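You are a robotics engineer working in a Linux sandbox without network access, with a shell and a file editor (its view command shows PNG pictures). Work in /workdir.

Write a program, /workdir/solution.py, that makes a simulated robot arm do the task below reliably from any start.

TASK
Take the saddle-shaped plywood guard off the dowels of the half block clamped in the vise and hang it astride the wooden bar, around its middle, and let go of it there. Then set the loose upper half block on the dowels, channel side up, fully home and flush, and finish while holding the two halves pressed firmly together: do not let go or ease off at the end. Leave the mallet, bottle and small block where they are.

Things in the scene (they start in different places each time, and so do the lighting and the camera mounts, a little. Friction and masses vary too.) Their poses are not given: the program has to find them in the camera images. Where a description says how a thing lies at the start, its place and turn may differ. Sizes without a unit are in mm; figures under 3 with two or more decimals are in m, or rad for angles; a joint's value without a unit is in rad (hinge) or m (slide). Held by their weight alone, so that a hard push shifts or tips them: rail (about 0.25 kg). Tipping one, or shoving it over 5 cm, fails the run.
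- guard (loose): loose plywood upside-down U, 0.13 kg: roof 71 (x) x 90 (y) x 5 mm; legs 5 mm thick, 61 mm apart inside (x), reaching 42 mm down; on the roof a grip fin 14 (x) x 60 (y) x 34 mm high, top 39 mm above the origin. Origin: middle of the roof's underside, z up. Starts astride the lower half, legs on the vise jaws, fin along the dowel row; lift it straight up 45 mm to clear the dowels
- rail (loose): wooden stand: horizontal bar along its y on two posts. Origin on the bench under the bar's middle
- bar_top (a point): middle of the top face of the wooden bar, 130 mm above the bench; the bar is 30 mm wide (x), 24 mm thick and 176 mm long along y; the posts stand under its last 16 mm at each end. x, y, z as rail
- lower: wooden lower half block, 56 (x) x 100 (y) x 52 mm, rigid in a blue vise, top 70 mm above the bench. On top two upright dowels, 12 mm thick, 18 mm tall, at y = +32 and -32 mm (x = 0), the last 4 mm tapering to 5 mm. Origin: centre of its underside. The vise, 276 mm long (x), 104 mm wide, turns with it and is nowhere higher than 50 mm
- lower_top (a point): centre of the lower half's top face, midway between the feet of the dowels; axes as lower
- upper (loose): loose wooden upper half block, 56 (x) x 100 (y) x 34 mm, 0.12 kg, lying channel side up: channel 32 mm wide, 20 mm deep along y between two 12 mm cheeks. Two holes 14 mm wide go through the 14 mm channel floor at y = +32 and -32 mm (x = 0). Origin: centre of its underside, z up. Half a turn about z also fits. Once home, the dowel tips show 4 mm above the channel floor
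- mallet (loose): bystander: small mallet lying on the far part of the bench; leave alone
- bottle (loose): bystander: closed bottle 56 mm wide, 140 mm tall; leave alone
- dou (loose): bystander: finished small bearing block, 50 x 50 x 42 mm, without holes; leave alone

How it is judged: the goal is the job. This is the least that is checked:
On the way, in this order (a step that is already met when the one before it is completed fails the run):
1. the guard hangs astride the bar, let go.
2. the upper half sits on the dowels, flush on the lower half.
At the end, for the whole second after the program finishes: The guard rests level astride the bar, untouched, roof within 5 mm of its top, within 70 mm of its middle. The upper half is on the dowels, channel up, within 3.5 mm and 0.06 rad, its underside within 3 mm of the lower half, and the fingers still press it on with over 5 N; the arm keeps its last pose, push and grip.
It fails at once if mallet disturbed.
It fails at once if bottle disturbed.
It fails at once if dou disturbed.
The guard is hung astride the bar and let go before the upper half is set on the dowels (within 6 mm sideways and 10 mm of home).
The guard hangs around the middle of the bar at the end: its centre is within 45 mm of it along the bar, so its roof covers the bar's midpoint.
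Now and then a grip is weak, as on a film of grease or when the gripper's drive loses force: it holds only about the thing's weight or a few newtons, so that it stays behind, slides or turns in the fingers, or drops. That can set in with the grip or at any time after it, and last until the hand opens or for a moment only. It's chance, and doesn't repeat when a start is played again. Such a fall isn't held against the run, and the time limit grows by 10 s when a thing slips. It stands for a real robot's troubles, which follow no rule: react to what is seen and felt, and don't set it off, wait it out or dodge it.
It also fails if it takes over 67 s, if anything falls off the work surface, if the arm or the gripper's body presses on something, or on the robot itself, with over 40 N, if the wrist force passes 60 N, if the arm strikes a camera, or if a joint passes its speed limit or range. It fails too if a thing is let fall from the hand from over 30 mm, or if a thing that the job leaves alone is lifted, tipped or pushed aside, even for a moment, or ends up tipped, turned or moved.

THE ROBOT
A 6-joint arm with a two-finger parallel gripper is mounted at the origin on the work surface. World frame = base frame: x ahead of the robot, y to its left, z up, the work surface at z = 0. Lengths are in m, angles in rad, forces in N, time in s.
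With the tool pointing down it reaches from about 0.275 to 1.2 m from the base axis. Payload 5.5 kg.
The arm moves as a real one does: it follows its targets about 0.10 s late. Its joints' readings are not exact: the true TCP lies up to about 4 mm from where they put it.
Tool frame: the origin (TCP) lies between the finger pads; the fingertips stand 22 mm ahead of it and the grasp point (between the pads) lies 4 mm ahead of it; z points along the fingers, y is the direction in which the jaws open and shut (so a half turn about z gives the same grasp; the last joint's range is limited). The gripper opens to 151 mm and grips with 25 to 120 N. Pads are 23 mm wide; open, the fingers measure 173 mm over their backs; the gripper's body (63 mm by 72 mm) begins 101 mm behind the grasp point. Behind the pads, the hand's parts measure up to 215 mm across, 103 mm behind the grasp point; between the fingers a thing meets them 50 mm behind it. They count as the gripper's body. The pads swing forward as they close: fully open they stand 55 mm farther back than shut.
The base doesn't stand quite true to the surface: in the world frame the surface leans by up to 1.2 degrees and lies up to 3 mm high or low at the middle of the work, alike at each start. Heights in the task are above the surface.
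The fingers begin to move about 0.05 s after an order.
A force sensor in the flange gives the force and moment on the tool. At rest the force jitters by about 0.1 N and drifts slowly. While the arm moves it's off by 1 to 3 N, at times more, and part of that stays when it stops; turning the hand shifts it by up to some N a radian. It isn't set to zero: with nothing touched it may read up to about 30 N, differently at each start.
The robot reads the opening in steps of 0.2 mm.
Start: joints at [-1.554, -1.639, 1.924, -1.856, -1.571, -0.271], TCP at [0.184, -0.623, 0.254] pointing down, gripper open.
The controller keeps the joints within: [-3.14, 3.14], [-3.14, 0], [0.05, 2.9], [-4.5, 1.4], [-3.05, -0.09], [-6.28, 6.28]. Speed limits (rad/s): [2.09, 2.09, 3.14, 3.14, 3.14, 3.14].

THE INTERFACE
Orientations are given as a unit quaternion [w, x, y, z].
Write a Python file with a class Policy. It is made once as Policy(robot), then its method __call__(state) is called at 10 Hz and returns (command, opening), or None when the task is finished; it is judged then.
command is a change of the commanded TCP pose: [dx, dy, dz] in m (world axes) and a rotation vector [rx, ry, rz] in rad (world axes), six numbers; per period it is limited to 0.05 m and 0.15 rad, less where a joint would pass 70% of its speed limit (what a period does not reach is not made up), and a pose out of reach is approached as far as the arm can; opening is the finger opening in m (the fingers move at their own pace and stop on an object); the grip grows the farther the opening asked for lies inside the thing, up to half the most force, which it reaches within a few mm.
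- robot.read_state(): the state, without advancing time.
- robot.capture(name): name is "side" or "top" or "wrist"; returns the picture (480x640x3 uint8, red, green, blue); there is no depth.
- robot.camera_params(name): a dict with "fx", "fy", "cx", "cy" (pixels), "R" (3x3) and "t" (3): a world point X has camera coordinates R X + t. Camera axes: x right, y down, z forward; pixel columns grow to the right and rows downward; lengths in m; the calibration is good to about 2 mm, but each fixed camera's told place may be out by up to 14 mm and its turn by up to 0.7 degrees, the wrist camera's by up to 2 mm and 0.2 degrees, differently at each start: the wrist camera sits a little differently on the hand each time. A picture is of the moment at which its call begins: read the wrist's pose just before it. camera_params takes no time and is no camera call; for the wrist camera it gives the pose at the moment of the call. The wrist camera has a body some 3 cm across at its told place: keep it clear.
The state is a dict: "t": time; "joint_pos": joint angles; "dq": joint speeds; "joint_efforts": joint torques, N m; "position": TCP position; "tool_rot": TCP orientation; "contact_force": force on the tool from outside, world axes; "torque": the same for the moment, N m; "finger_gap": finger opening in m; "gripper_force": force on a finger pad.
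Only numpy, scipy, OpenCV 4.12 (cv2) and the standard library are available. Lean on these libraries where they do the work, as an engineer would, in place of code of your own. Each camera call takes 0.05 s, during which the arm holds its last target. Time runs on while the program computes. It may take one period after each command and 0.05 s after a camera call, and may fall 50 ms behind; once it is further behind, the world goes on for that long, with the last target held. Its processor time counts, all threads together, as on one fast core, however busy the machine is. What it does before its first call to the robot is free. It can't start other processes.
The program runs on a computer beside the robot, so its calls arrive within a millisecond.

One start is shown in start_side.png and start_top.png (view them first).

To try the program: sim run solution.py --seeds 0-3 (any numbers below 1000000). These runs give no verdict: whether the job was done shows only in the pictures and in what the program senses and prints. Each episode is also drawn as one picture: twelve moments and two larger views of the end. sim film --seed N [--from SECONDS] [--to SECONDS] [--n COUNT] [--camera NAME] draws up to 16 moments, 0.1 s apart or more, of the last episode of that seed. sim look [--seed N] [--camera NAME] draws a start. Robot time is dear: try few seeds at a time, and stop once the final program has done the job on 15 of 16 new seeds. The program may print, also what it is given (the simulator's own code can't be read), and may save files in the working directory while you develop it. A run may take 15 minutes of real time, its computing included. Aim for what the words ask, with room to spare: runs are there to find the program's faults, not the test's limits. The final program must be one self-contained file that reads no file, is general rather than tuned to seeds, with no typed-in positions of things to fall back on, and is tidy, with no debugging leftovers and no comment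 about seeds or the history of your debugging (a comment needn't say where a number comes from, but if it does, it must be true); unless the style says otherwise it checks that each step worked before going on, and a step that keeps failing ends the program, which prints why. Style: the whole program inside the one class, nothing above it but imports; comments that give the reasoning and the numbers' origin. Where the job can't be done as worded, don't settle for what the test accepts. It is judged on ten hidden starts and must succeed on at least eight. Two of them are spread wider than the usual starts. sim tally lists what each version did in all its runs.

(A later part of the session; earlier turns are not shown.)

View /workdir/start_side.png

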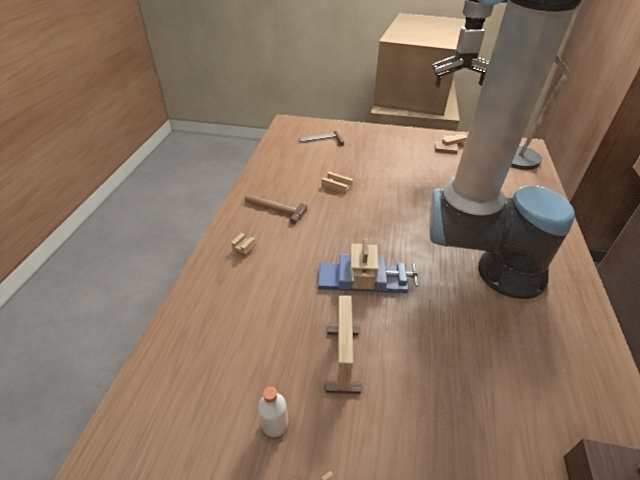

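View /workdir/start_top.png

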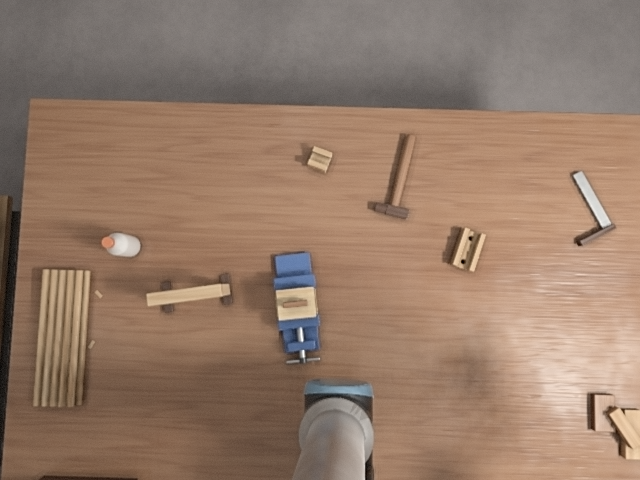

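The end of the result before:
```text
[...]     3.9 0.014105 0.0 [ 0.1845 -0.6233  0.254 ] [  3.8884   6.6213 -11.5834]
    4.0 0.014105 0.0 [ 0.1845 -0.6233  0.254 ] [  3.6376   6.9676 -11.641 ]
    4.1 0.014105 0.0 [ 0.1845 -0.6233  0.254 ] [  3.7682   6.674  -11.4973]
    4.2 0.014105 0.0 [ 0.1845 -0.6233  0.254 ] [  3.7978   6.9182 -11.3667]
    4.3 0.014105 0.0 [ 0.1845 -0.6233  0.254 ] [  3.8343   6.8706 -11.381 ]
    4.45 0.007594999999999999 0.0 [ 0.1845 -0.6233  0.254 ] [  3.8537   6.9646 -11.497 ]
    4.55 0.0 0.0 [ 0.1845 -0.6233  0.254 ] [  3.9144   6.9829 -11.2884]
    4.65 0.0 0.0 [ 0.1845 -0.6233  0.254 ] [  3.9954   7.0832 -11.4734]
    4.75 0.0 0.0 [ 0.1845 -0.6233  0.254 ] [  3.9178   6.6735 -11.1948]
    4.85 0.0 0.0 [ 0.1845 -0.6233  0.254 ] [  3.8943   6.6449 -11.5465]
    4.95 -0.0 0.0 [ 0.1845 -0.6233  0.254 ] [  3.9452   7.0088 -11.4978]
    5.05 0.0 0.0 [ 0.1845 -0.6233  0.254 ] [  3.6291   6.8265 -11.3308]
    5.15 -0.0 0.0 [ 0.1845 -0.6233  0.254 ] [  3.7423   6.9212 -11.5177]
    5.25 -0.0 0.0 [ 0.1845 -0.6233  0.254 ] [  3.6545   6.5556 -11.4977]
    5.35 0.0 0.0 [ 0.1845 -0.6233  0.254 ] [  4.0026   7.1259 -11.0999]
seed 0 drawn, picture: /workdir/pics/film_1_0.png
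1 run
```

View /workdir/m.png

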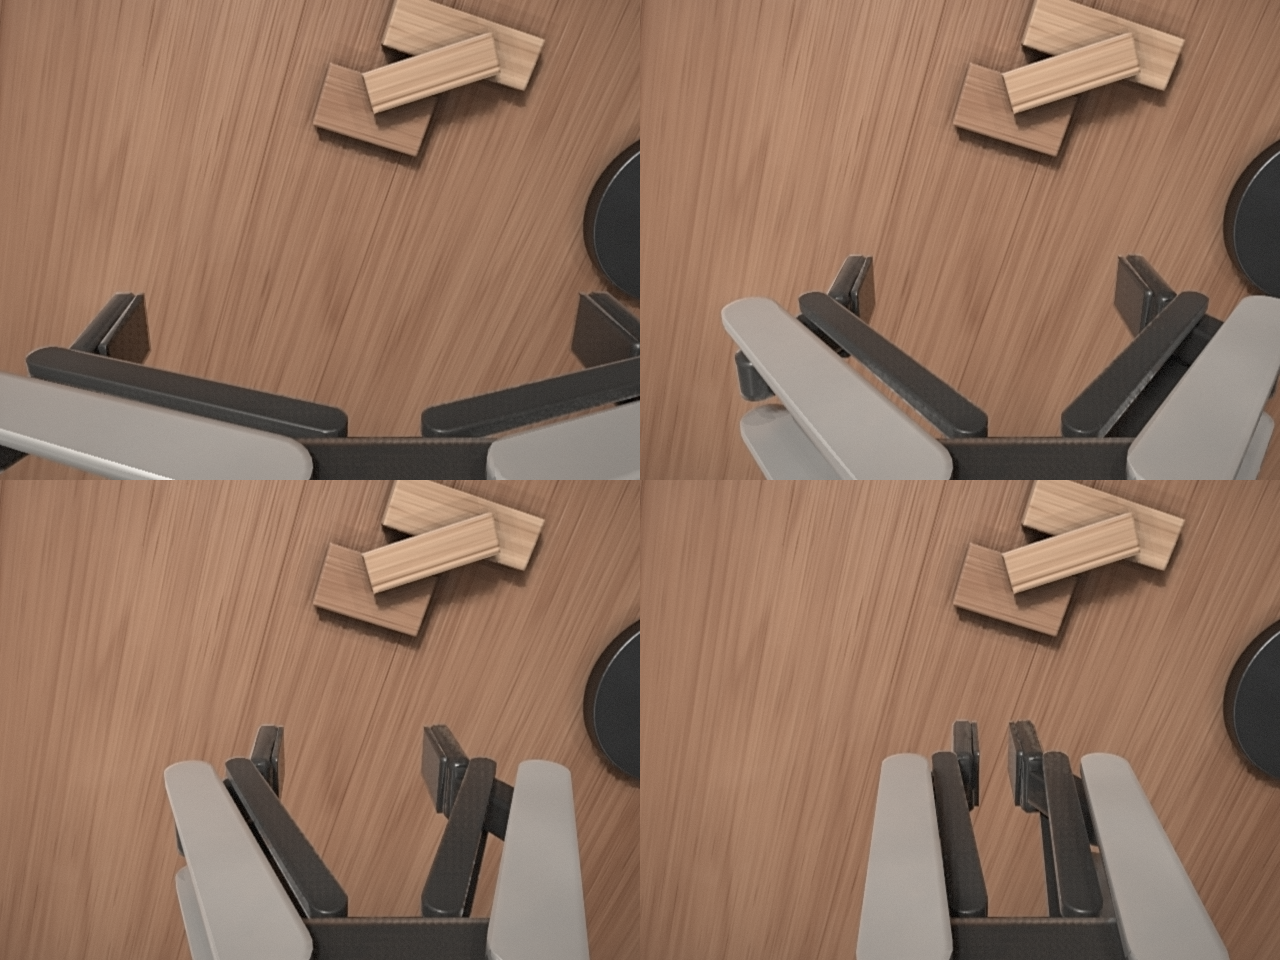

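```bash
cd /workdir; time (for s in $(seq 13 48); do sim look --seed $s --camera top >/dev/null; done); python3 -c "
import cv2,numpy as np
o=[]
for i in (1,2,5,6,9,11):
    im=cv2.imread(f'pics/look_{i}.png')[80:380,80:560]
    f=cv2.GaussianBlur(im.astype(np.float32),(0,0),0.8)+4
    B,G,R=np.log(f).transpose(2,0,1)
    h=(G-B)-(R-G)*1.0
    h=h-np.median(h)
    h2=(G-R); h2-=np.median(h2)
    g=lambda a:cv2.cvtColor(np.clip(a,0,255).astype(np.uint8),8)
    o.append(np.hstack([im,g(100+h*700),g(100+h2*700)]))
cv2.imwrite('m.png',np.vstack(o))"
```

View /workdir/m.png

```text

real	1m12.410s
user	0m1.273s
sys	0m0.249s
```

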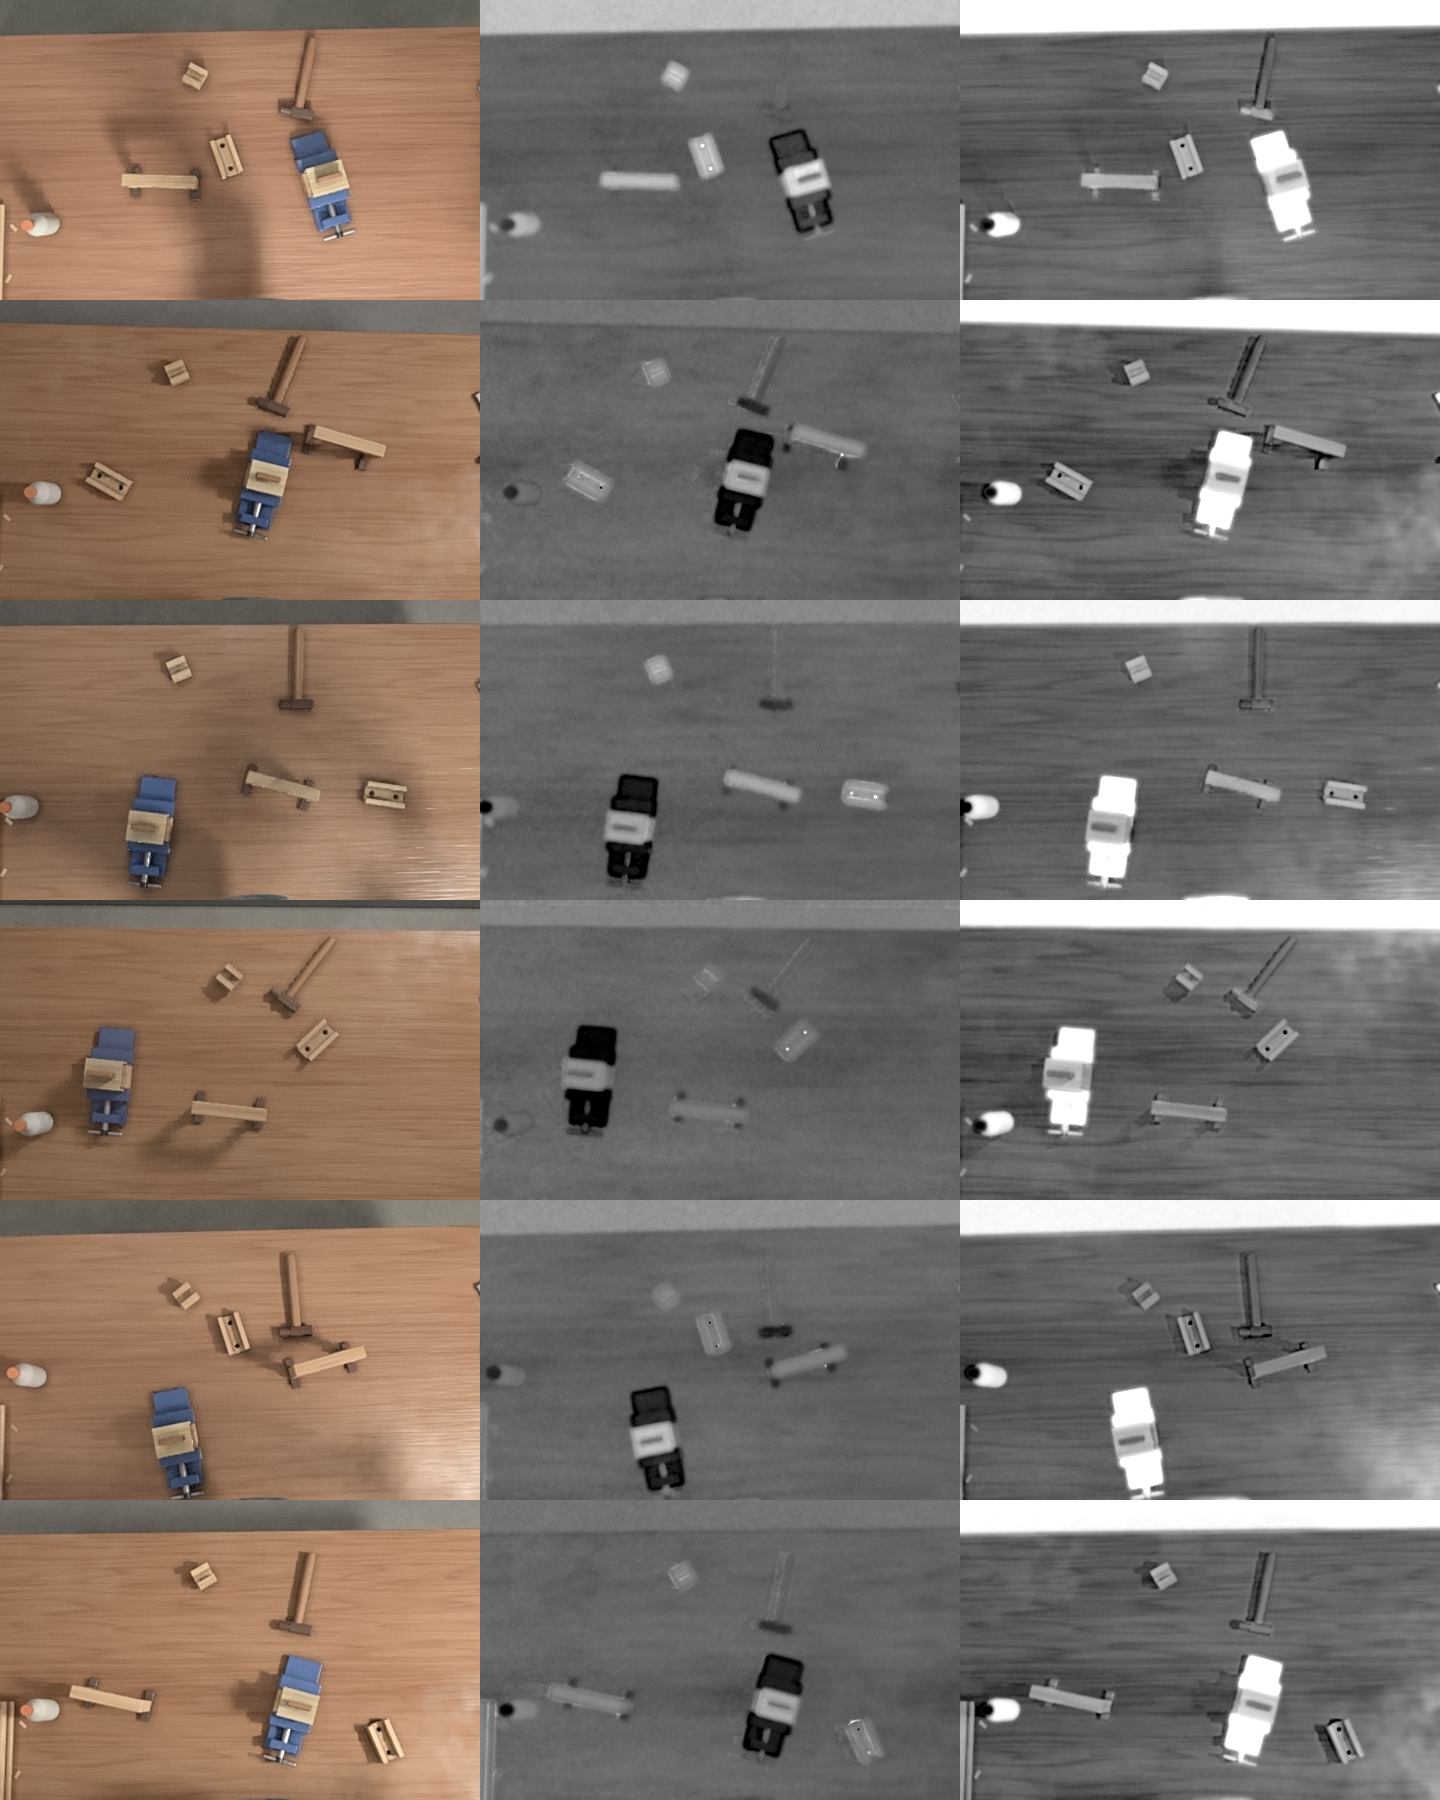

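```bash
cd /workdir; cat > coarse.py <<'E'
import numpy as np, cv2, pickle, time
class C:
    AREA=(0.22,0.98,-0.60,0.60); CELL=0.003
    @staticmethod
    def features(img):
        r,g,b=np.log(img.astype(np.float32)+6).transpose(2,0,1)
        return np.dstack([g,1.4*g-r-0.4*b,b-r])
    def plan_view(s,feat,cam,z):
        x0,x1,y0,y1=s.AREA
        K=np.array([[cam['fx'],0,cam['cx']],[0,cam['fy'],cam['cy']],[0,0,1]])
        R=cam['R']
        H=K@np.c_[R[:,0]*s.CELL,R[:,1]*s.CELL,R@[x0,y0,z]+cam['t']]
        return cv2.warpPerspective(feat,H,(int((x1-x0)/s.CELL),int((y1-y0)/s.CELL)),flags=cv2.INTER_LINEAR|cv2.WARP_INVERSE_MAP,borderMode=cv2.BORDER_REPLICATE)
    def survey(s,img,cam):
        f=s.features(img)
        out={}
        def scan(z,score,step=6):
            v=s.plan_view(f,cam,z)
            h,w=v.shape[:2]; n=int(np.hypot(h,w))
            best=(-9,)
            for a in range(0,180,step):
                M=cv2.getRotationMatrix2D((w/2,h/2),a,1)
                M[:,2]+=(n-w)/2,(n-h)/2
                ...
E
cat > coarse.py <<'E'
import numpy as np, cv2, pickle, time
from scipy import ndimage
class C:
    @staticmethod
    def features(img):
        r,g,b=np.log(img.astype(np.float32)+6).transpose(2,0,1)
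        return np.dstack([g,1.4*g-r-0.4*b,b-r])
    @staticmethod
    def project(cam,P):
        c=P@cam['R'].T+cam['t']
        return c[...,:2]/c[...,2:]*[cam['fx'],cam['fy']]+[cam['cx'],cam['cy']]
    @staticmethod
    def on_plane(cam,uv,z):
        d=np.c_[(uv-[cam['cx'],cam['cy']])/[cam['fx'],cam['fy']],np.ones(len(uv))]@cam['R']
        o=-cam['R'].T@cam['t']
        return o+d*((z-o[2])/d[:,2:])
    def blobs(s,mask,cam,z):
        n,lab,st,_=cv2.connectedComponentsWithStats(mask.astype(np.uint8))
        out=[]
        for i in range(1,n):
            if st[i,4]<100: continue
            v,u=np.nonzero(lab==i)
            P=s.on_plane(cam,np.c_[u,v],z)[:,:2]
            c,wh,a=cv2.minAreaRect(P.astype(np.float32)*1000)
            if wh[0]<wh[1]: wh=wh[::-1]; a+=90
            out.append((np.array(c)/1000,wh,a,st[i,4]))
        return out
if __name__=='__main__':
    cam=pickle.load(open('d/probe.pkl','rb'))['top'][1]
    s=C(); o=[]
    for i in range(1,49):
        im=cv2.imread(f'pics/look_{i}.png')
        f=cv2.GaussianBlur(s.features(im[...,::-1]),(0,0),0.8)
        p=f[...,1]; p=p-np.median(p[130:370,100:540])
        bl=f[...,2]-np.median(f[130:370,100:540,2])
        v=np.dstack([bl*250,100+p*900,100+p*900])
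        o.append(cv2.resize(np.clip(v,0,255).astype(np.uint8)[100:390,80:560],None,fx=.66,fy=.66,interpolation=cv2.INTER_AREA))
    cv2.imwrite('m.png',np.vstack([np.hstack(o[i:i+6]) for i in range(0,48,6)]))
E
python3 coarse.py
```

View /workdir/m.png

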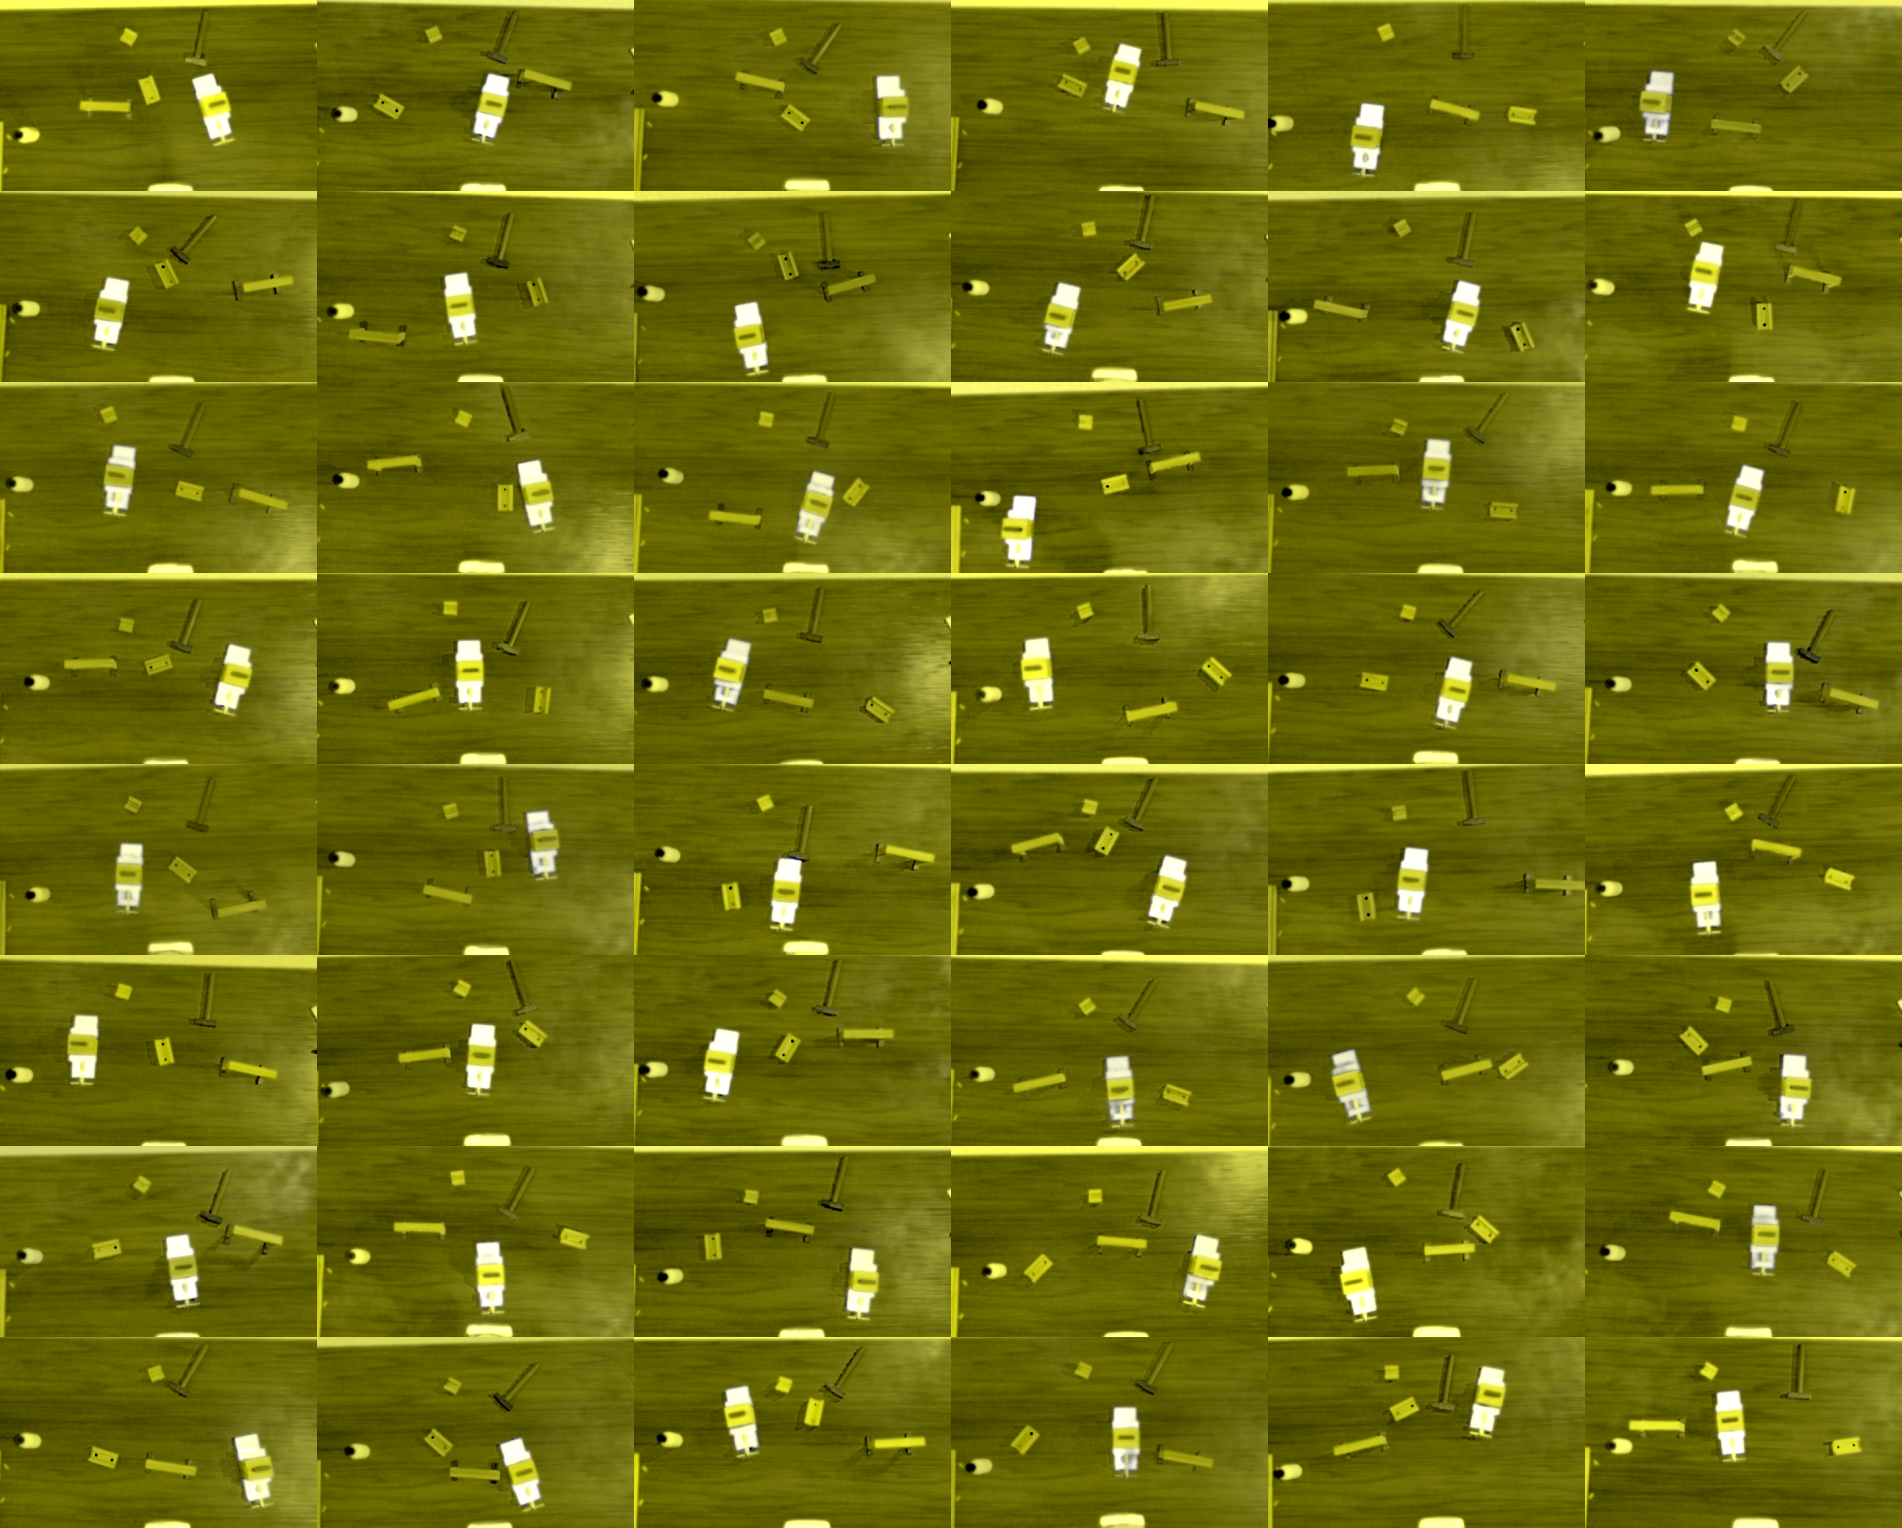

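```bash
cd /workdir; cat > coarse.py <<'E'
import numpy as np, cv2, pickle, time
cv2.setNumThreads(1)
class C:
    AREA=(0.22,0.94,-0.56,0.56)
    @staticmethod
    def channels(img):
        r,g,b=np.log(img.astype(np.float32)+6).transpose(2,0,1)
        return np.dstack([g,1.4*g-r-0.4*b,b-r])
    @staticmethod
    def project(cam,P):
        c=P@cam['R'].T+cam['t']
        return c[...,:2]/c[...,2:]*[cam['fx'],cam['fy']]+[cam['cx'],cam['cy']]
    def plan_view(s,pic,cam,z,area,cell):
        x0,x1,y0,y1=area
        K=np.array([[cam['fx'],0,cam['cx']],[0,cam['fy'],cam['cy']],[0,0,1]])
        R=cam['R']
        H=K@np.c_[R[:,0]*cell,R[:,1]*cell,R@[x0,y0,z]+cam['t']]
        return cv2.warpPerspective(pic,H,(int((x1-x0)/cell),int((y1-y0)/cell)),flags=cv2.INTER_LINEAR|cv2.WARP_INVERSE_MAP,borderMode=cv2.BORDER_REPLICATE)
    def search(s,name,img,cam,z,area=None,cell=0.004):
        area=area or s.AREA
        f=s.channels(img)
        v=s.plan_view(cv2.GaussianBlur(f,(0,0),0.7),cam,z,area,cell)
        v-=np.median(v[::4,::4],axis=(0,1))
        blue=np.clip((v[...,2]-0.3)/0.3,0,1)
        pale=np.clip(v[...,1],-0.03,0.15)*(1-blue)
        dark=cv2.morphologyEx(v[...,0],cv2.MORPH_BLACKHAT,cv2.getStructuringElement(cv2.MORPH_ELLIPSE,(int(.026/cell)|1,)*2))
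        n=int({'bar':.115,'vise':.15}.get(name,.075)/cell)
        gx,gy=np.meshgrid(*[np.arange(-n,n+1)*cell]*2)
        best=(-1,)
        for yaw in np.radians(np.arange(-90,90,6)):
            x=np.cos(yaw)*gx+np.sin(yaw)*gy; y=-np.sin(yaw)*gx+np.cos(yaw)*gy
            box=lambda w,l:np.clip((w/2-abs(x))/cell+.5,0,1)*np.clip((l/2-abs(y))/cell+.5,0,1)
            if name=='bar': terms=[(pale,.05,box(.03,.176),box(.06,.216))]
            if name=='guard': terms=[(pale,.05,box(.071,.09)-box(.014,.06),box(.1,.12))]
            if name=='upper':
                holes=np.clip((.007-np.hypot(x,abs(y)-.032))/cell+.5,0,1)
                terms=[(pale,.05,box(.056,.1),box(.086,.13)),(dark,.6,holes,box(.03,.1))]
            sc=0
            for m,full,t,w in terms:
                k=(t/t.sum()-(w-t)/(w-t).sum()).astype(np.float32)
                c=cv2.filter2D(m,-1,k)/full
                sc=np.minimum(sc,c) if np.ndim(sc) else c
            _,mx,_,(i,j)=cv2.minMaxLoc(sc)
            if mx>best[0]: best=(mx,area[0]+i*cell,area[2]+j*cell,yaw)
        return best
if __name__=='__main__':
    cam=pickle.load(open('d/probe.pkl','rb'))['top'][1]
    s=C(); o=[]
    for i in range(1,49):
        im=cv2.imread(f'pics/look_{i}.png'); im0=im[...,::-1].copy(); t=time.process_time(); res=[]
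        for name,z,w,l,col in (('bar',.13,.03,.176,(0,0,255)),('guard',.1,.071,.09,(0,255,0)),('upper',.02,.056,.1,(255,0,0))):
            sc,x,y,a=s.search(name,im0,cam,z); res.append(np.round([sc,x,y,np.degrees(a)],2))
            R=np.array([[np.cos(a),-np.sin(a),0],[np.sin(a),np.cos(a),0],[0,0,1]])
            P=np.array([[1,1,0],[1,-1,0],[-1,-1,0],[-1,1,0]])*[w/2,l/2,0]@R.T+[x,y,z]
            cv2.polylines(im,[s.project(cam,P).round().astype(np.int32)],True,col,2)
        print(i,*res,round(time.process_time()-t,2))
        o.append(cv2.resize(im[100:390,80:560],None,fx=.66,fy=.66,interpolation=cv2.INTER_AREA))
    cv2.imwrite('m.png',np.vstack([np.hstack(o[i:i+6]) for i in range(0,48,6)]))
E
python3 coarse.py
```

View /workdir/m.png

```text
1 [1.85 0.54 0.22 0.  ] [ 2.09  0.54 -0.18 18.  ] [ 1.03e+00  6.00e-01  6.00e-02 -7.20e+01] 0.46
2 [  1.51   0.62  -0.23 -18.  ] [  2.17   0.54  -0.03 -12.  ] [  1.45   0.54   0.36 -30.  ] 0.41
3 [  1.51   0.62   0.14 -12.  ] [ 1.29  0.53 -0.34  0.  ] [ 1.27e+00  5.00e-01  2.00e-02 -3.60e+01] 0.43
4 [  1.46   0.52  -0.36 -12.  ] [  1.78   0.66  -0.02 -12.  ] [  0.88   0.62   0.17 -30.  ] 0.39
5 [  1.65   0.52  -0.07 -18.  ] [ 1.41  0.43  0.26 -6.  ] [ 1.03  0.5  -0.33 -6.  ] 0.43
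6 [ 0.92  0.47  0.06 -6.  ] [ 1.36  0.56  0.36 -6.  ] [ 1.04  0.64 -0.17 42.  ] 0.42
7 [ 1.35  0.58 -0.36  6.  ] [  1.24   0.49   0.21 -12.  ] [  1.13   0.63  -0.   -66.  ] 0.42
8 [1.56 0.94 0.33 0.  ] [2.1  0.51 0.09 6.  ] [  0.73   0.56  -0.21 -72.  ] 0.38
9 [ 1.14  0.22 -0.    0.  ] [ 1.8   0.4   0.19 12.  ] [ 9.6e-01  6.6e-01  5.0e-02 -7.2e+01] 0.36
10 [ 1.55  0.94 -0.03  0.  ] [  1.7    0.47   0.22 -12.  ] [ 1.08  0.66 -0.05 42.  ] 0.36
11 [  1.46   0.5    0.33 -12.  ] [  1.93   0.48  -0.1  -18.  ] [  0.91   0.39  -0.33 -66.  ] 0.42
12 [  1.33   0.61  -0.22 -12.  ] [  2.13   0.63   0.17 -12.  ] [ 1.43e+00  4.70e-01 -5.00e-02 -9.00e+01] 0.42
13 [ 1.27  0.22 -0.01  0.  ] [ 1.28  0.58  0.18 -6.  ] [  0.92   0.53  -0.09 -18.  ] 0.41
14 [1.68 0.63 0.32 6.  ] [ 1.67  0.52 -0.2  12.  ] [ 9.5e-01  5.0e-01 -8.0e-02 -9.0e+01] 0.39
15 [1.6  0.94 0.37 0.  ] [  1.52   0.48  -0.06 -18.  ] [ 0.69  0.52 -0.21 48.  ] 0.4
16 [ 1.82  0.63 -0.2  12.  ] [ 1.99  0.4   0.37 -6.  ] [1.51e+00 5.60e-01 1.00e-02 1.20e+01] 0.43
17 [1.4  0.94 0.15 0.  ] [ 1.65  0.61 -0.   -6.  ] [ 0.94  0.46 -0.26 -6.  ] 0.39
18 [1.68 0.53 0.26 0.  ] [  1.57   0.5    0.03 -18.  ] [ 0.9   0.49 -0.36 78.  ] 0.37
19 [1.37 0.59 0.27 0.  ] [  1.91   0.55  -0.26 -12.  ] [ 1.1   0.6   0.03 18.  ] 0.38
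20 [ 1.69  0.47  0.24 18.  ] [2.35 0.57 0.05 0.  ] [ 0.48  0.45  0.33 84.  ] 0.38
21 [  1.23   0.6    0.28 -18.  ] [  1.98   0.58   0.26 -12.  ] [  1.02   0.42  -0.3  -30.  ] 0.43
22 [ 1.78  0.42 -0.11 12.  ] [2.   0.58 0.3  6.  ] [  0.8    0.57  -0.38 -42.  ] 0.39
23 [1.57 0.94 0.14 0.  ] [  2.05   0.5   -0.08 -12.  ] [  1.17   0.54   0.23 -12.  ] 0.43
24 [  1.33   0.46  -0.35 -18.  ] [ 1.7   0.56 -0.1   0.  ] [  1.61   0.56   0.19 -48.  ] 0.43
25 [ 1.38  0.94 -0.45  0.  ] [ 1.36  0.52  0.14 -6.  ] [  0.94   0.54  -0.06 -36.  ] 0.42
26 [1.23 0.94 0.26 0.  ] [ 1.19  0.64 -0.23  6.  ] [ 1.03e+00  5.70e-01 -4.00e-02 -8.40e+01] 0.36
27 [  1.8    0.59  -0.38 -12.  ] [ 1.98  0.46  0.06 -6.  ] [  1.11   0.44   0.26 -78.  ] 0.42
28 [ 1.71  0.64  0.29 12.  ] [  1.96   0.47  -0.18 -18.  ] [1.59e+00 6.60e-01 4.00e-02 6.00e+01] 0.47
29 [ 1.05  0.48 -0.44  0.  ] [ 1.9   0.5   0.09 -6.  ] [  1.     0.41   0.26 -84.  ] 0.46
30 [  1.96   0.61  -0.09 -12.  ] [2.21 0.45 0.17 6.  ] [  1.03   0.5   -0.33 -18.  ] 0.46
31 [  1.68   0.5   -0.29 -12.  ] [ 1.41  0.6   0.32 -6.  ] [ 1.53e+00  5.80e-01  1.00e-02 -7.80e+01] 0.46
32 [1.79 0.56 0.21 6.  ] [ 1.85  0.56  0.01 -6.  ] [  1.29   0.64  -0.19 -42.  ] 0.47
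33 [ 1.56  0.63 -0.24  0.  ] [  2.21   0.54   0.3  -12.  ] [1.62e+00 5.90e-01 5.00e-02 6.00e+01] 0.47
34 [ 1.72  0.46  0.28 12.  ] [ 1.75  0.44 -0.    6.  ] [  0.74   0.42  -0.22 -18.  ] 0.47
35 [ 1.7   0.5  -0.11 12.  ] [ 1.58  0.46  0.32 12.  ] [ 0.88  0.52 -0.3  36.  ] 0.46
36 [ 1.88  0.52  0.09 12.  ] [ 1.76  0.44 -0.16 -6.  ] [  1.46   0.62   0.22 -48.  ] 0.47
37 [  1.49   0.59  -0.32 -12.  ] [ 1.35  0.48 -0.06  6.  ] [ 1.17  0.56  0.23 12.  ] 0.47
38 [1.99 0.63 0.23 0.  ] [ 2.2   0.46 -0.02  0.  ] [  1.     0.59  -0.35 -18.  ] 0.47
39 [  1.63   0.63   0.04 -12.  ] [ 1.9   0.43 -0.23 -6.  ] [  1.23   0.57   0.34 -84.  ] 0.45
40 [ 2.04  0.57 -0.01 -6.  ] [  1.94   0.48  -0.32 -12.  ] [ 0.88  0.48  0.3  48.  ] 0.41
41 [ 2.09  0.54 -0.05  0.  ] [ 2.15  0.44  0.29 12.  ] [  0.91   0.63  -0.19 -42.  ] 0.41
42 [  1.96   0.65   0.2  -12.  ] [ 1.8   0.6  -0.05 -6.  ] [  0.92   0.49  -0.34 -36.  ] 0.43
43 [ 1.49e+00  4.50e-01 -1.00e-02 -1.20e+01] [ 1.53  0.44 -0.33 12.  ] [  1.48   0.49   0.24 -18.  ] 0.41
44 [ 1.18  0.43  0.04 -6.  ] [ 1.92  0.43 -0.14 18.  ] [  1.33   0.55   0.17 -42.  ] 0.32
45 [ 2.23  0.53 -0.34  0.  ] [ 2.    0.64  0.23 12.  ] [ 1.15e+00  6.60e-01 -6.00e-02  7.80e+01] 0.38
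46 [ 1.47  0.94 -0.5   0.  ] [ 1.95  0.56 -0.03  0.  ] [ 1.34  0.56  0.36 48.  ] 0.41
47 [ 1.89  0.53  0.27 12.  ] [  1.92   0.71  -0.21 -12.  ] [ 1.29  0.68  0.11 24.  ] 0.41
48 [2.34 0.6  0.34 0.  ] [2.32 0.62 0.08 6.  ] [ 1.67  0.52 -0.36  6.  ] 0.41
```

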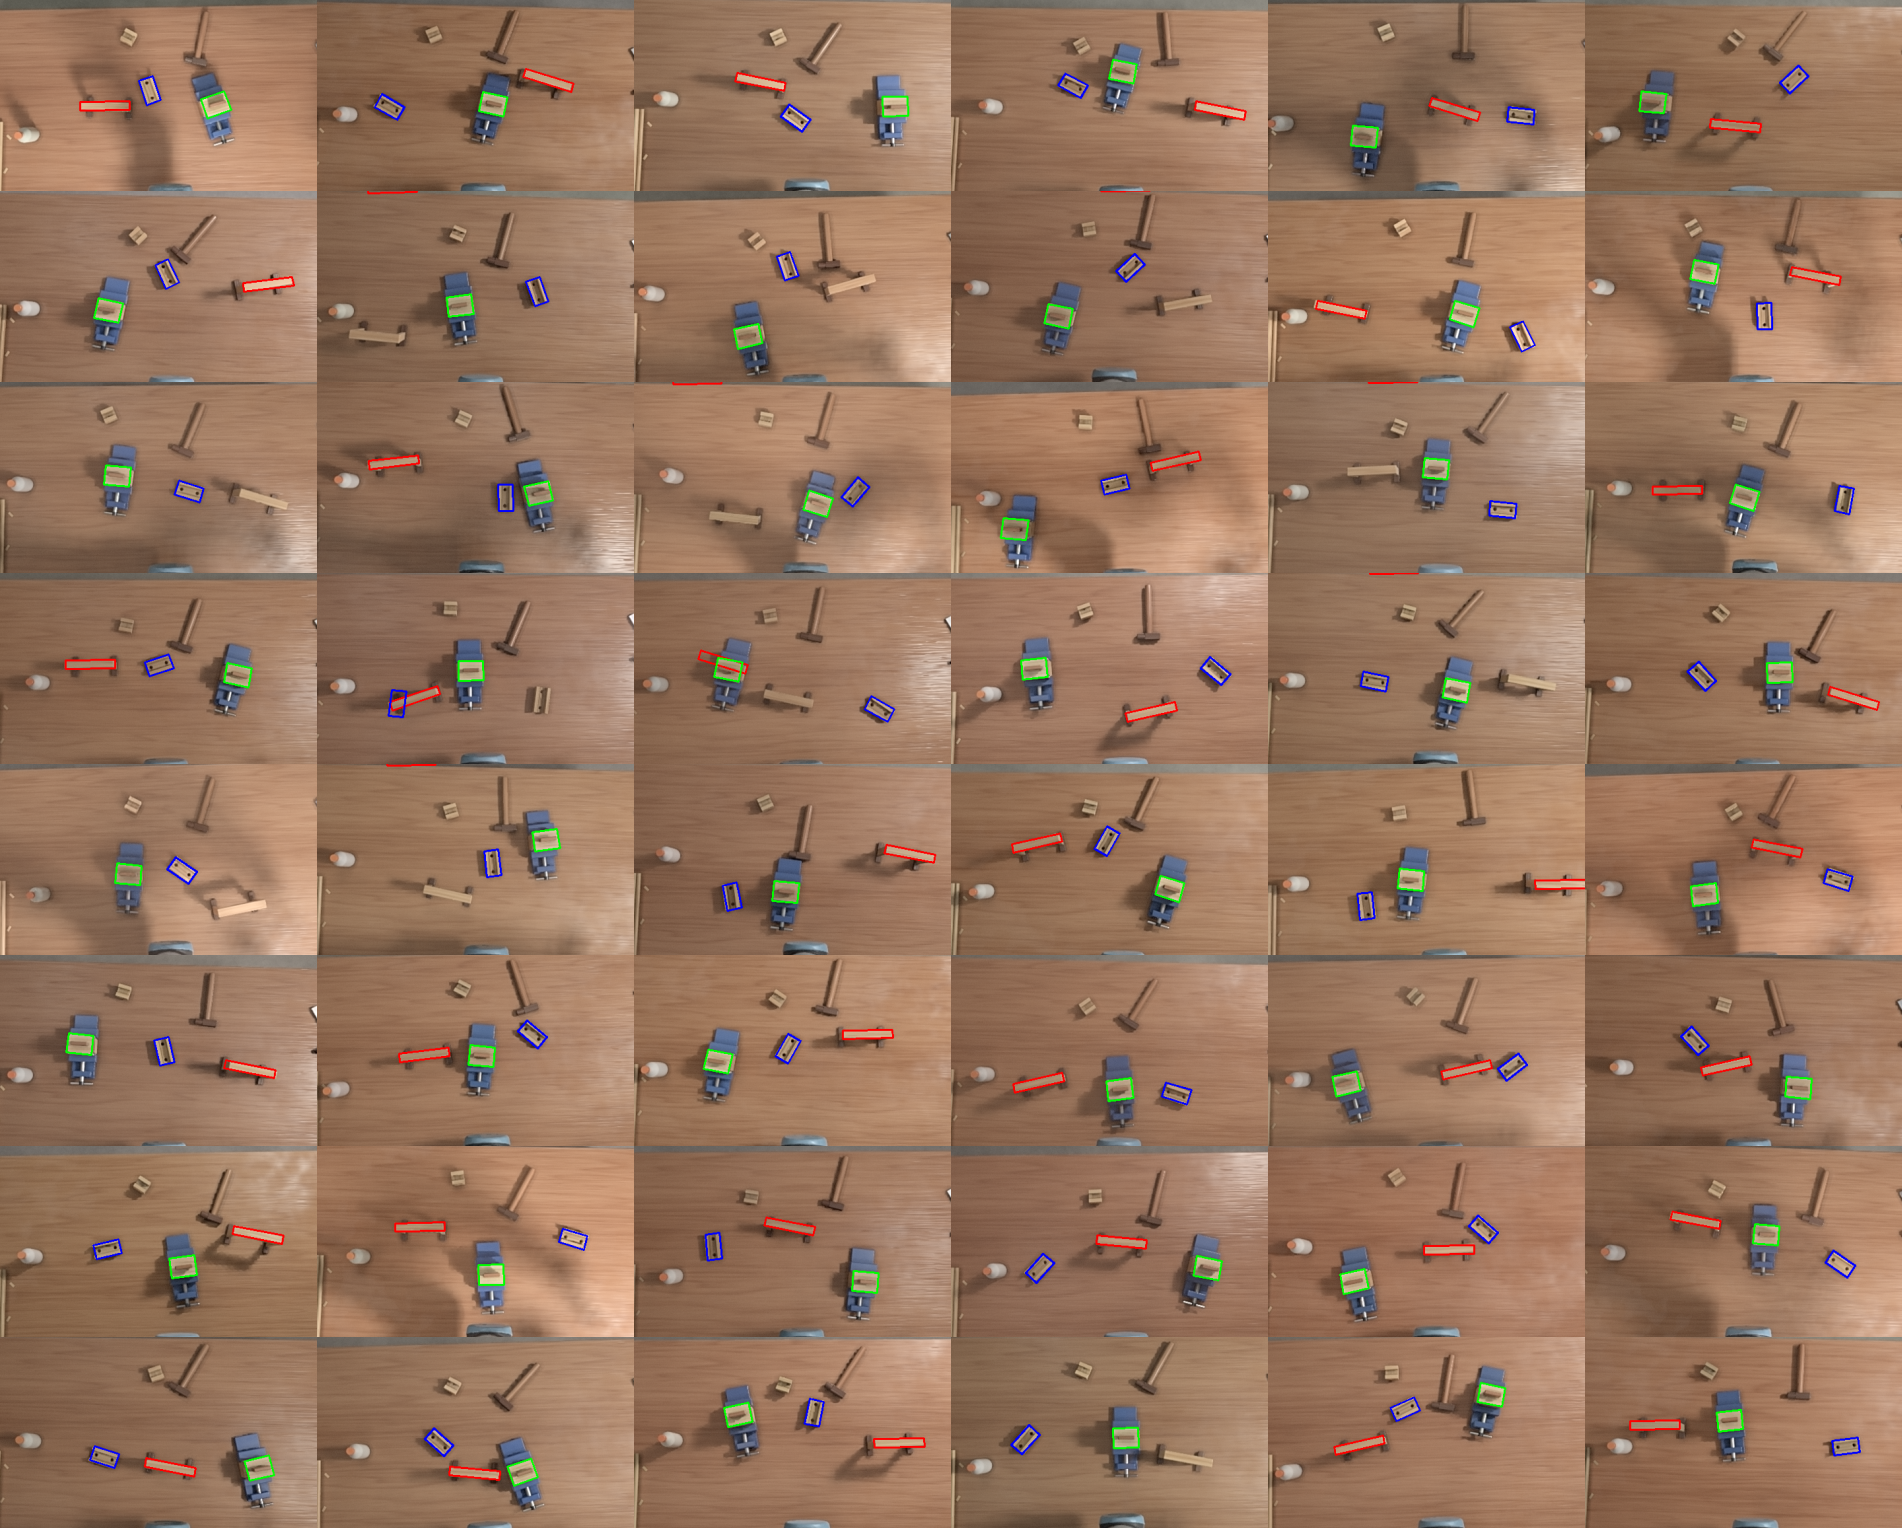

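```bash
cd /workdir; python3 - <<'E'
s=open('coarse.py').read()
s=s.replace("""                k=(t/t.sum()-(w-t)/(w-t).sum()).astype(np.float32)
                c=cv2.filter2D(m,-1,k)/full
                sc=np.minimum(sc,c) if np.ndim(sc) else c
""","""                w_=w/w.sum(); k=w_*(t/np.maximum(w,1e-6)-t.sum()/w.sum())
                k/=np.sqrt((k*k/np.maximum(w_,1e-9)).sum())
                F=lambda a,k:cv2.filter2D(a,-1,k.astype(np.float32),borderType=cv2.BORDER_CONSTANT)
                sc=sc+F(m,k)/np.sqrt(np.maximum(F(m*m,w_)-F(m,w_)**2,0)+(full*.25)**2)/len(terms)
""").replace("AREA=(0.22,0.94,-0.56,0.56)","AREA=(0.26,0.88,-0.58,0.56)")
s=s.replace("            if mx>best[0]","            allsc=np.maximum(allsc,sc)\n            if mx>best[0]").replace("        best=(-1,)\n","        best=(-1,); allsc=0\n").replace("        return best","""        cv2.circle(allsc,(int((best[1]-area[0])/cell),int((best[2]-area[2])/cell)),22,0,-1); s.second=allsc.max()
        return best""").replace("np.round([sc,x,y,np.degrees(a)],2)","'%s %.2f/%.2f'%(name,sc,s.second)")
open('coarse.py','w').write(s)
E
python3 coarse.py
```

View /workdir/m.png

```text
1 bar 0.88/0.57 guard 0.85/0.61 upper 0.85/0.41 1.02
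2 bar 0.88/0.55 guard 0.92/0.58 upper 0.79/0.44 0.98
3 bar 0.89/0.55 guard 0.85/0.64 upper 0.76/0.43 0.99
4 bar 0.88/0.50 guard 0.85/0.60 upper 0.70/0.40 1.0
5 bar 0.90/0.55 guard 0.81/0.66 upper 0.75/0.40 0.97
6 bar 0.83/0.63 guard 0.80/0.59 upper 0.79/0.39 0.97
7 bar 0.84/0.52 guard 0.77/0.60 upper 0.77/0.46 0.96
8 bar 0.76/0.53 guard 0.91/0.55 upper 0.59/0.41 0.95
9 bar 0.83/0.57 guard 0.90/0.60 upper 0.71/0.37 0.97
10 bar 0.84/0.54 guard 0.85/0.63 upper 0.74/0.37 0.96
11 bar 0.88/0.50 guard 0.89/0.60 upper 0.57/0.42 0.98
12 bar 0.82/0.55 guard 0.88/0.62 upper 0.78/0.39 0.97
13 bar 0.86/0.53 guard 0.80/0.60 upper 0.81/0.35 0.98
14 bar 0.87/0.53 guard 0.86/0.62 upper 0.76/0.41 0.96
15 bar 0.91/0.50 guard 0.88/0.61 upper 0.75/0.38 0.96
16 bar 0.90/0.54 guard 0.83/0.63 upper 0.86/0.41 0.95
17 bar 0.85/0.56 guard 0.88/0.59 upper 0.69/0.42 1.08
18 bar 0.91/0.52 guard 0.90/0.65 upper 0.69/0.40 1.06
19 bar 0.86/0.50 guard 0.88/0.55 upper 0.77/0.43 0.97
20 bar 0.88/0.56 guard 0.92/0.62 upper 0.55/0.41 1.08
21 bar 0.89/0.53 guard 0.84/0.54 upper 0.64/0.37 0.93
22 bar 0.90/0.54 guard 0.80/0.67 upper 0.67/0.43 0.92
23 bar 0.86/0.49 guard 0.90/0.59 upper 0.79/0.43 0.9
24 bar 0.88/0.53 guard 0.89/0.64 upper 0.80/0.41 0.91
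25 bar 0.77/0.47 guard 0.87/0.57 upper 0.73/0.43 0.91
26 bar 0.87/0.57 guard 0.86/0.59 upper 0.74/0.40 0.92
27 bar 0.91/0.49 guard 0.90/0.69 upper 0.74/0.37 0.92
28 bar 0.86/0.51 guard 0.91/0.64 upper 0.82/0.41 0.98
29 bar 0.76/0.49 guard 0.90/0.65 upper 0.74/0.43 0.96
30 bar 0.91/0.48 guard 0.89/0.63 upper 0.78/0.37 0.9
31 bar 0.88/0.62 guard 0.76/0.64 upper 0.82/0.42 0.9
32 bar 0.92/0.50 guard 0.89/0.63 upper 0.72/0.44 0.97
33 bar 0.88/0.47 guard 0.87/0.57 upper 0.78/0.40 0.94
34 bar 0.92/0.54 guard 0.89/0.64 upper 0.66/0.38 0.96
35 bar 0.90/0.55 guard 0.82/0.63 upper 0.72/0.39 0.96
36 bar 0.93/0.63 guard 0.88/0.61 upper 0.85/0.46 0.96
37 bar 0.88/0.53 guard 0.86/0.60 upper 0.73/0.38 1.01
38 bar 0.89/0.47 guard 0.91/0.64 upper 0.77/0.40 1.02
39 bar 0.91/0.58 guard 0.90/0.68 upper 0.79/0.44 1.03
40 bar 0.94/0.61 guard 0.88/0.62 upper 0.76/0.39 0.95
41 bar 0.88/0.59 guard 0.82/0.66 upper 0.72/0.39 1.01
42 bar 0.91/0.59 guard 0.88/0.61 upper 0.78/0.44 0.94
43 bar 0.87/0.55 guard 0.85/0.57 upper 0.80/0.42 0.94
44 bar 0.83/0.53 guard 0.90/0.61 upper 0.79/0.41 0.93
45 bar 0.92/0.58 guard 0.80/0.65 upper 0.79/0.43 0.94
46 bar 0.85/0.53 guard 0.93/0.73 upper 0.79/0.43 0.95
47 bar 0.91/0.55 guard 0.85/0.65 upper 0.82/0.44 0.95
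48 bar 0.89/0.52 guard 0.92/0.61 upper 0.84/0.43 0.94
```

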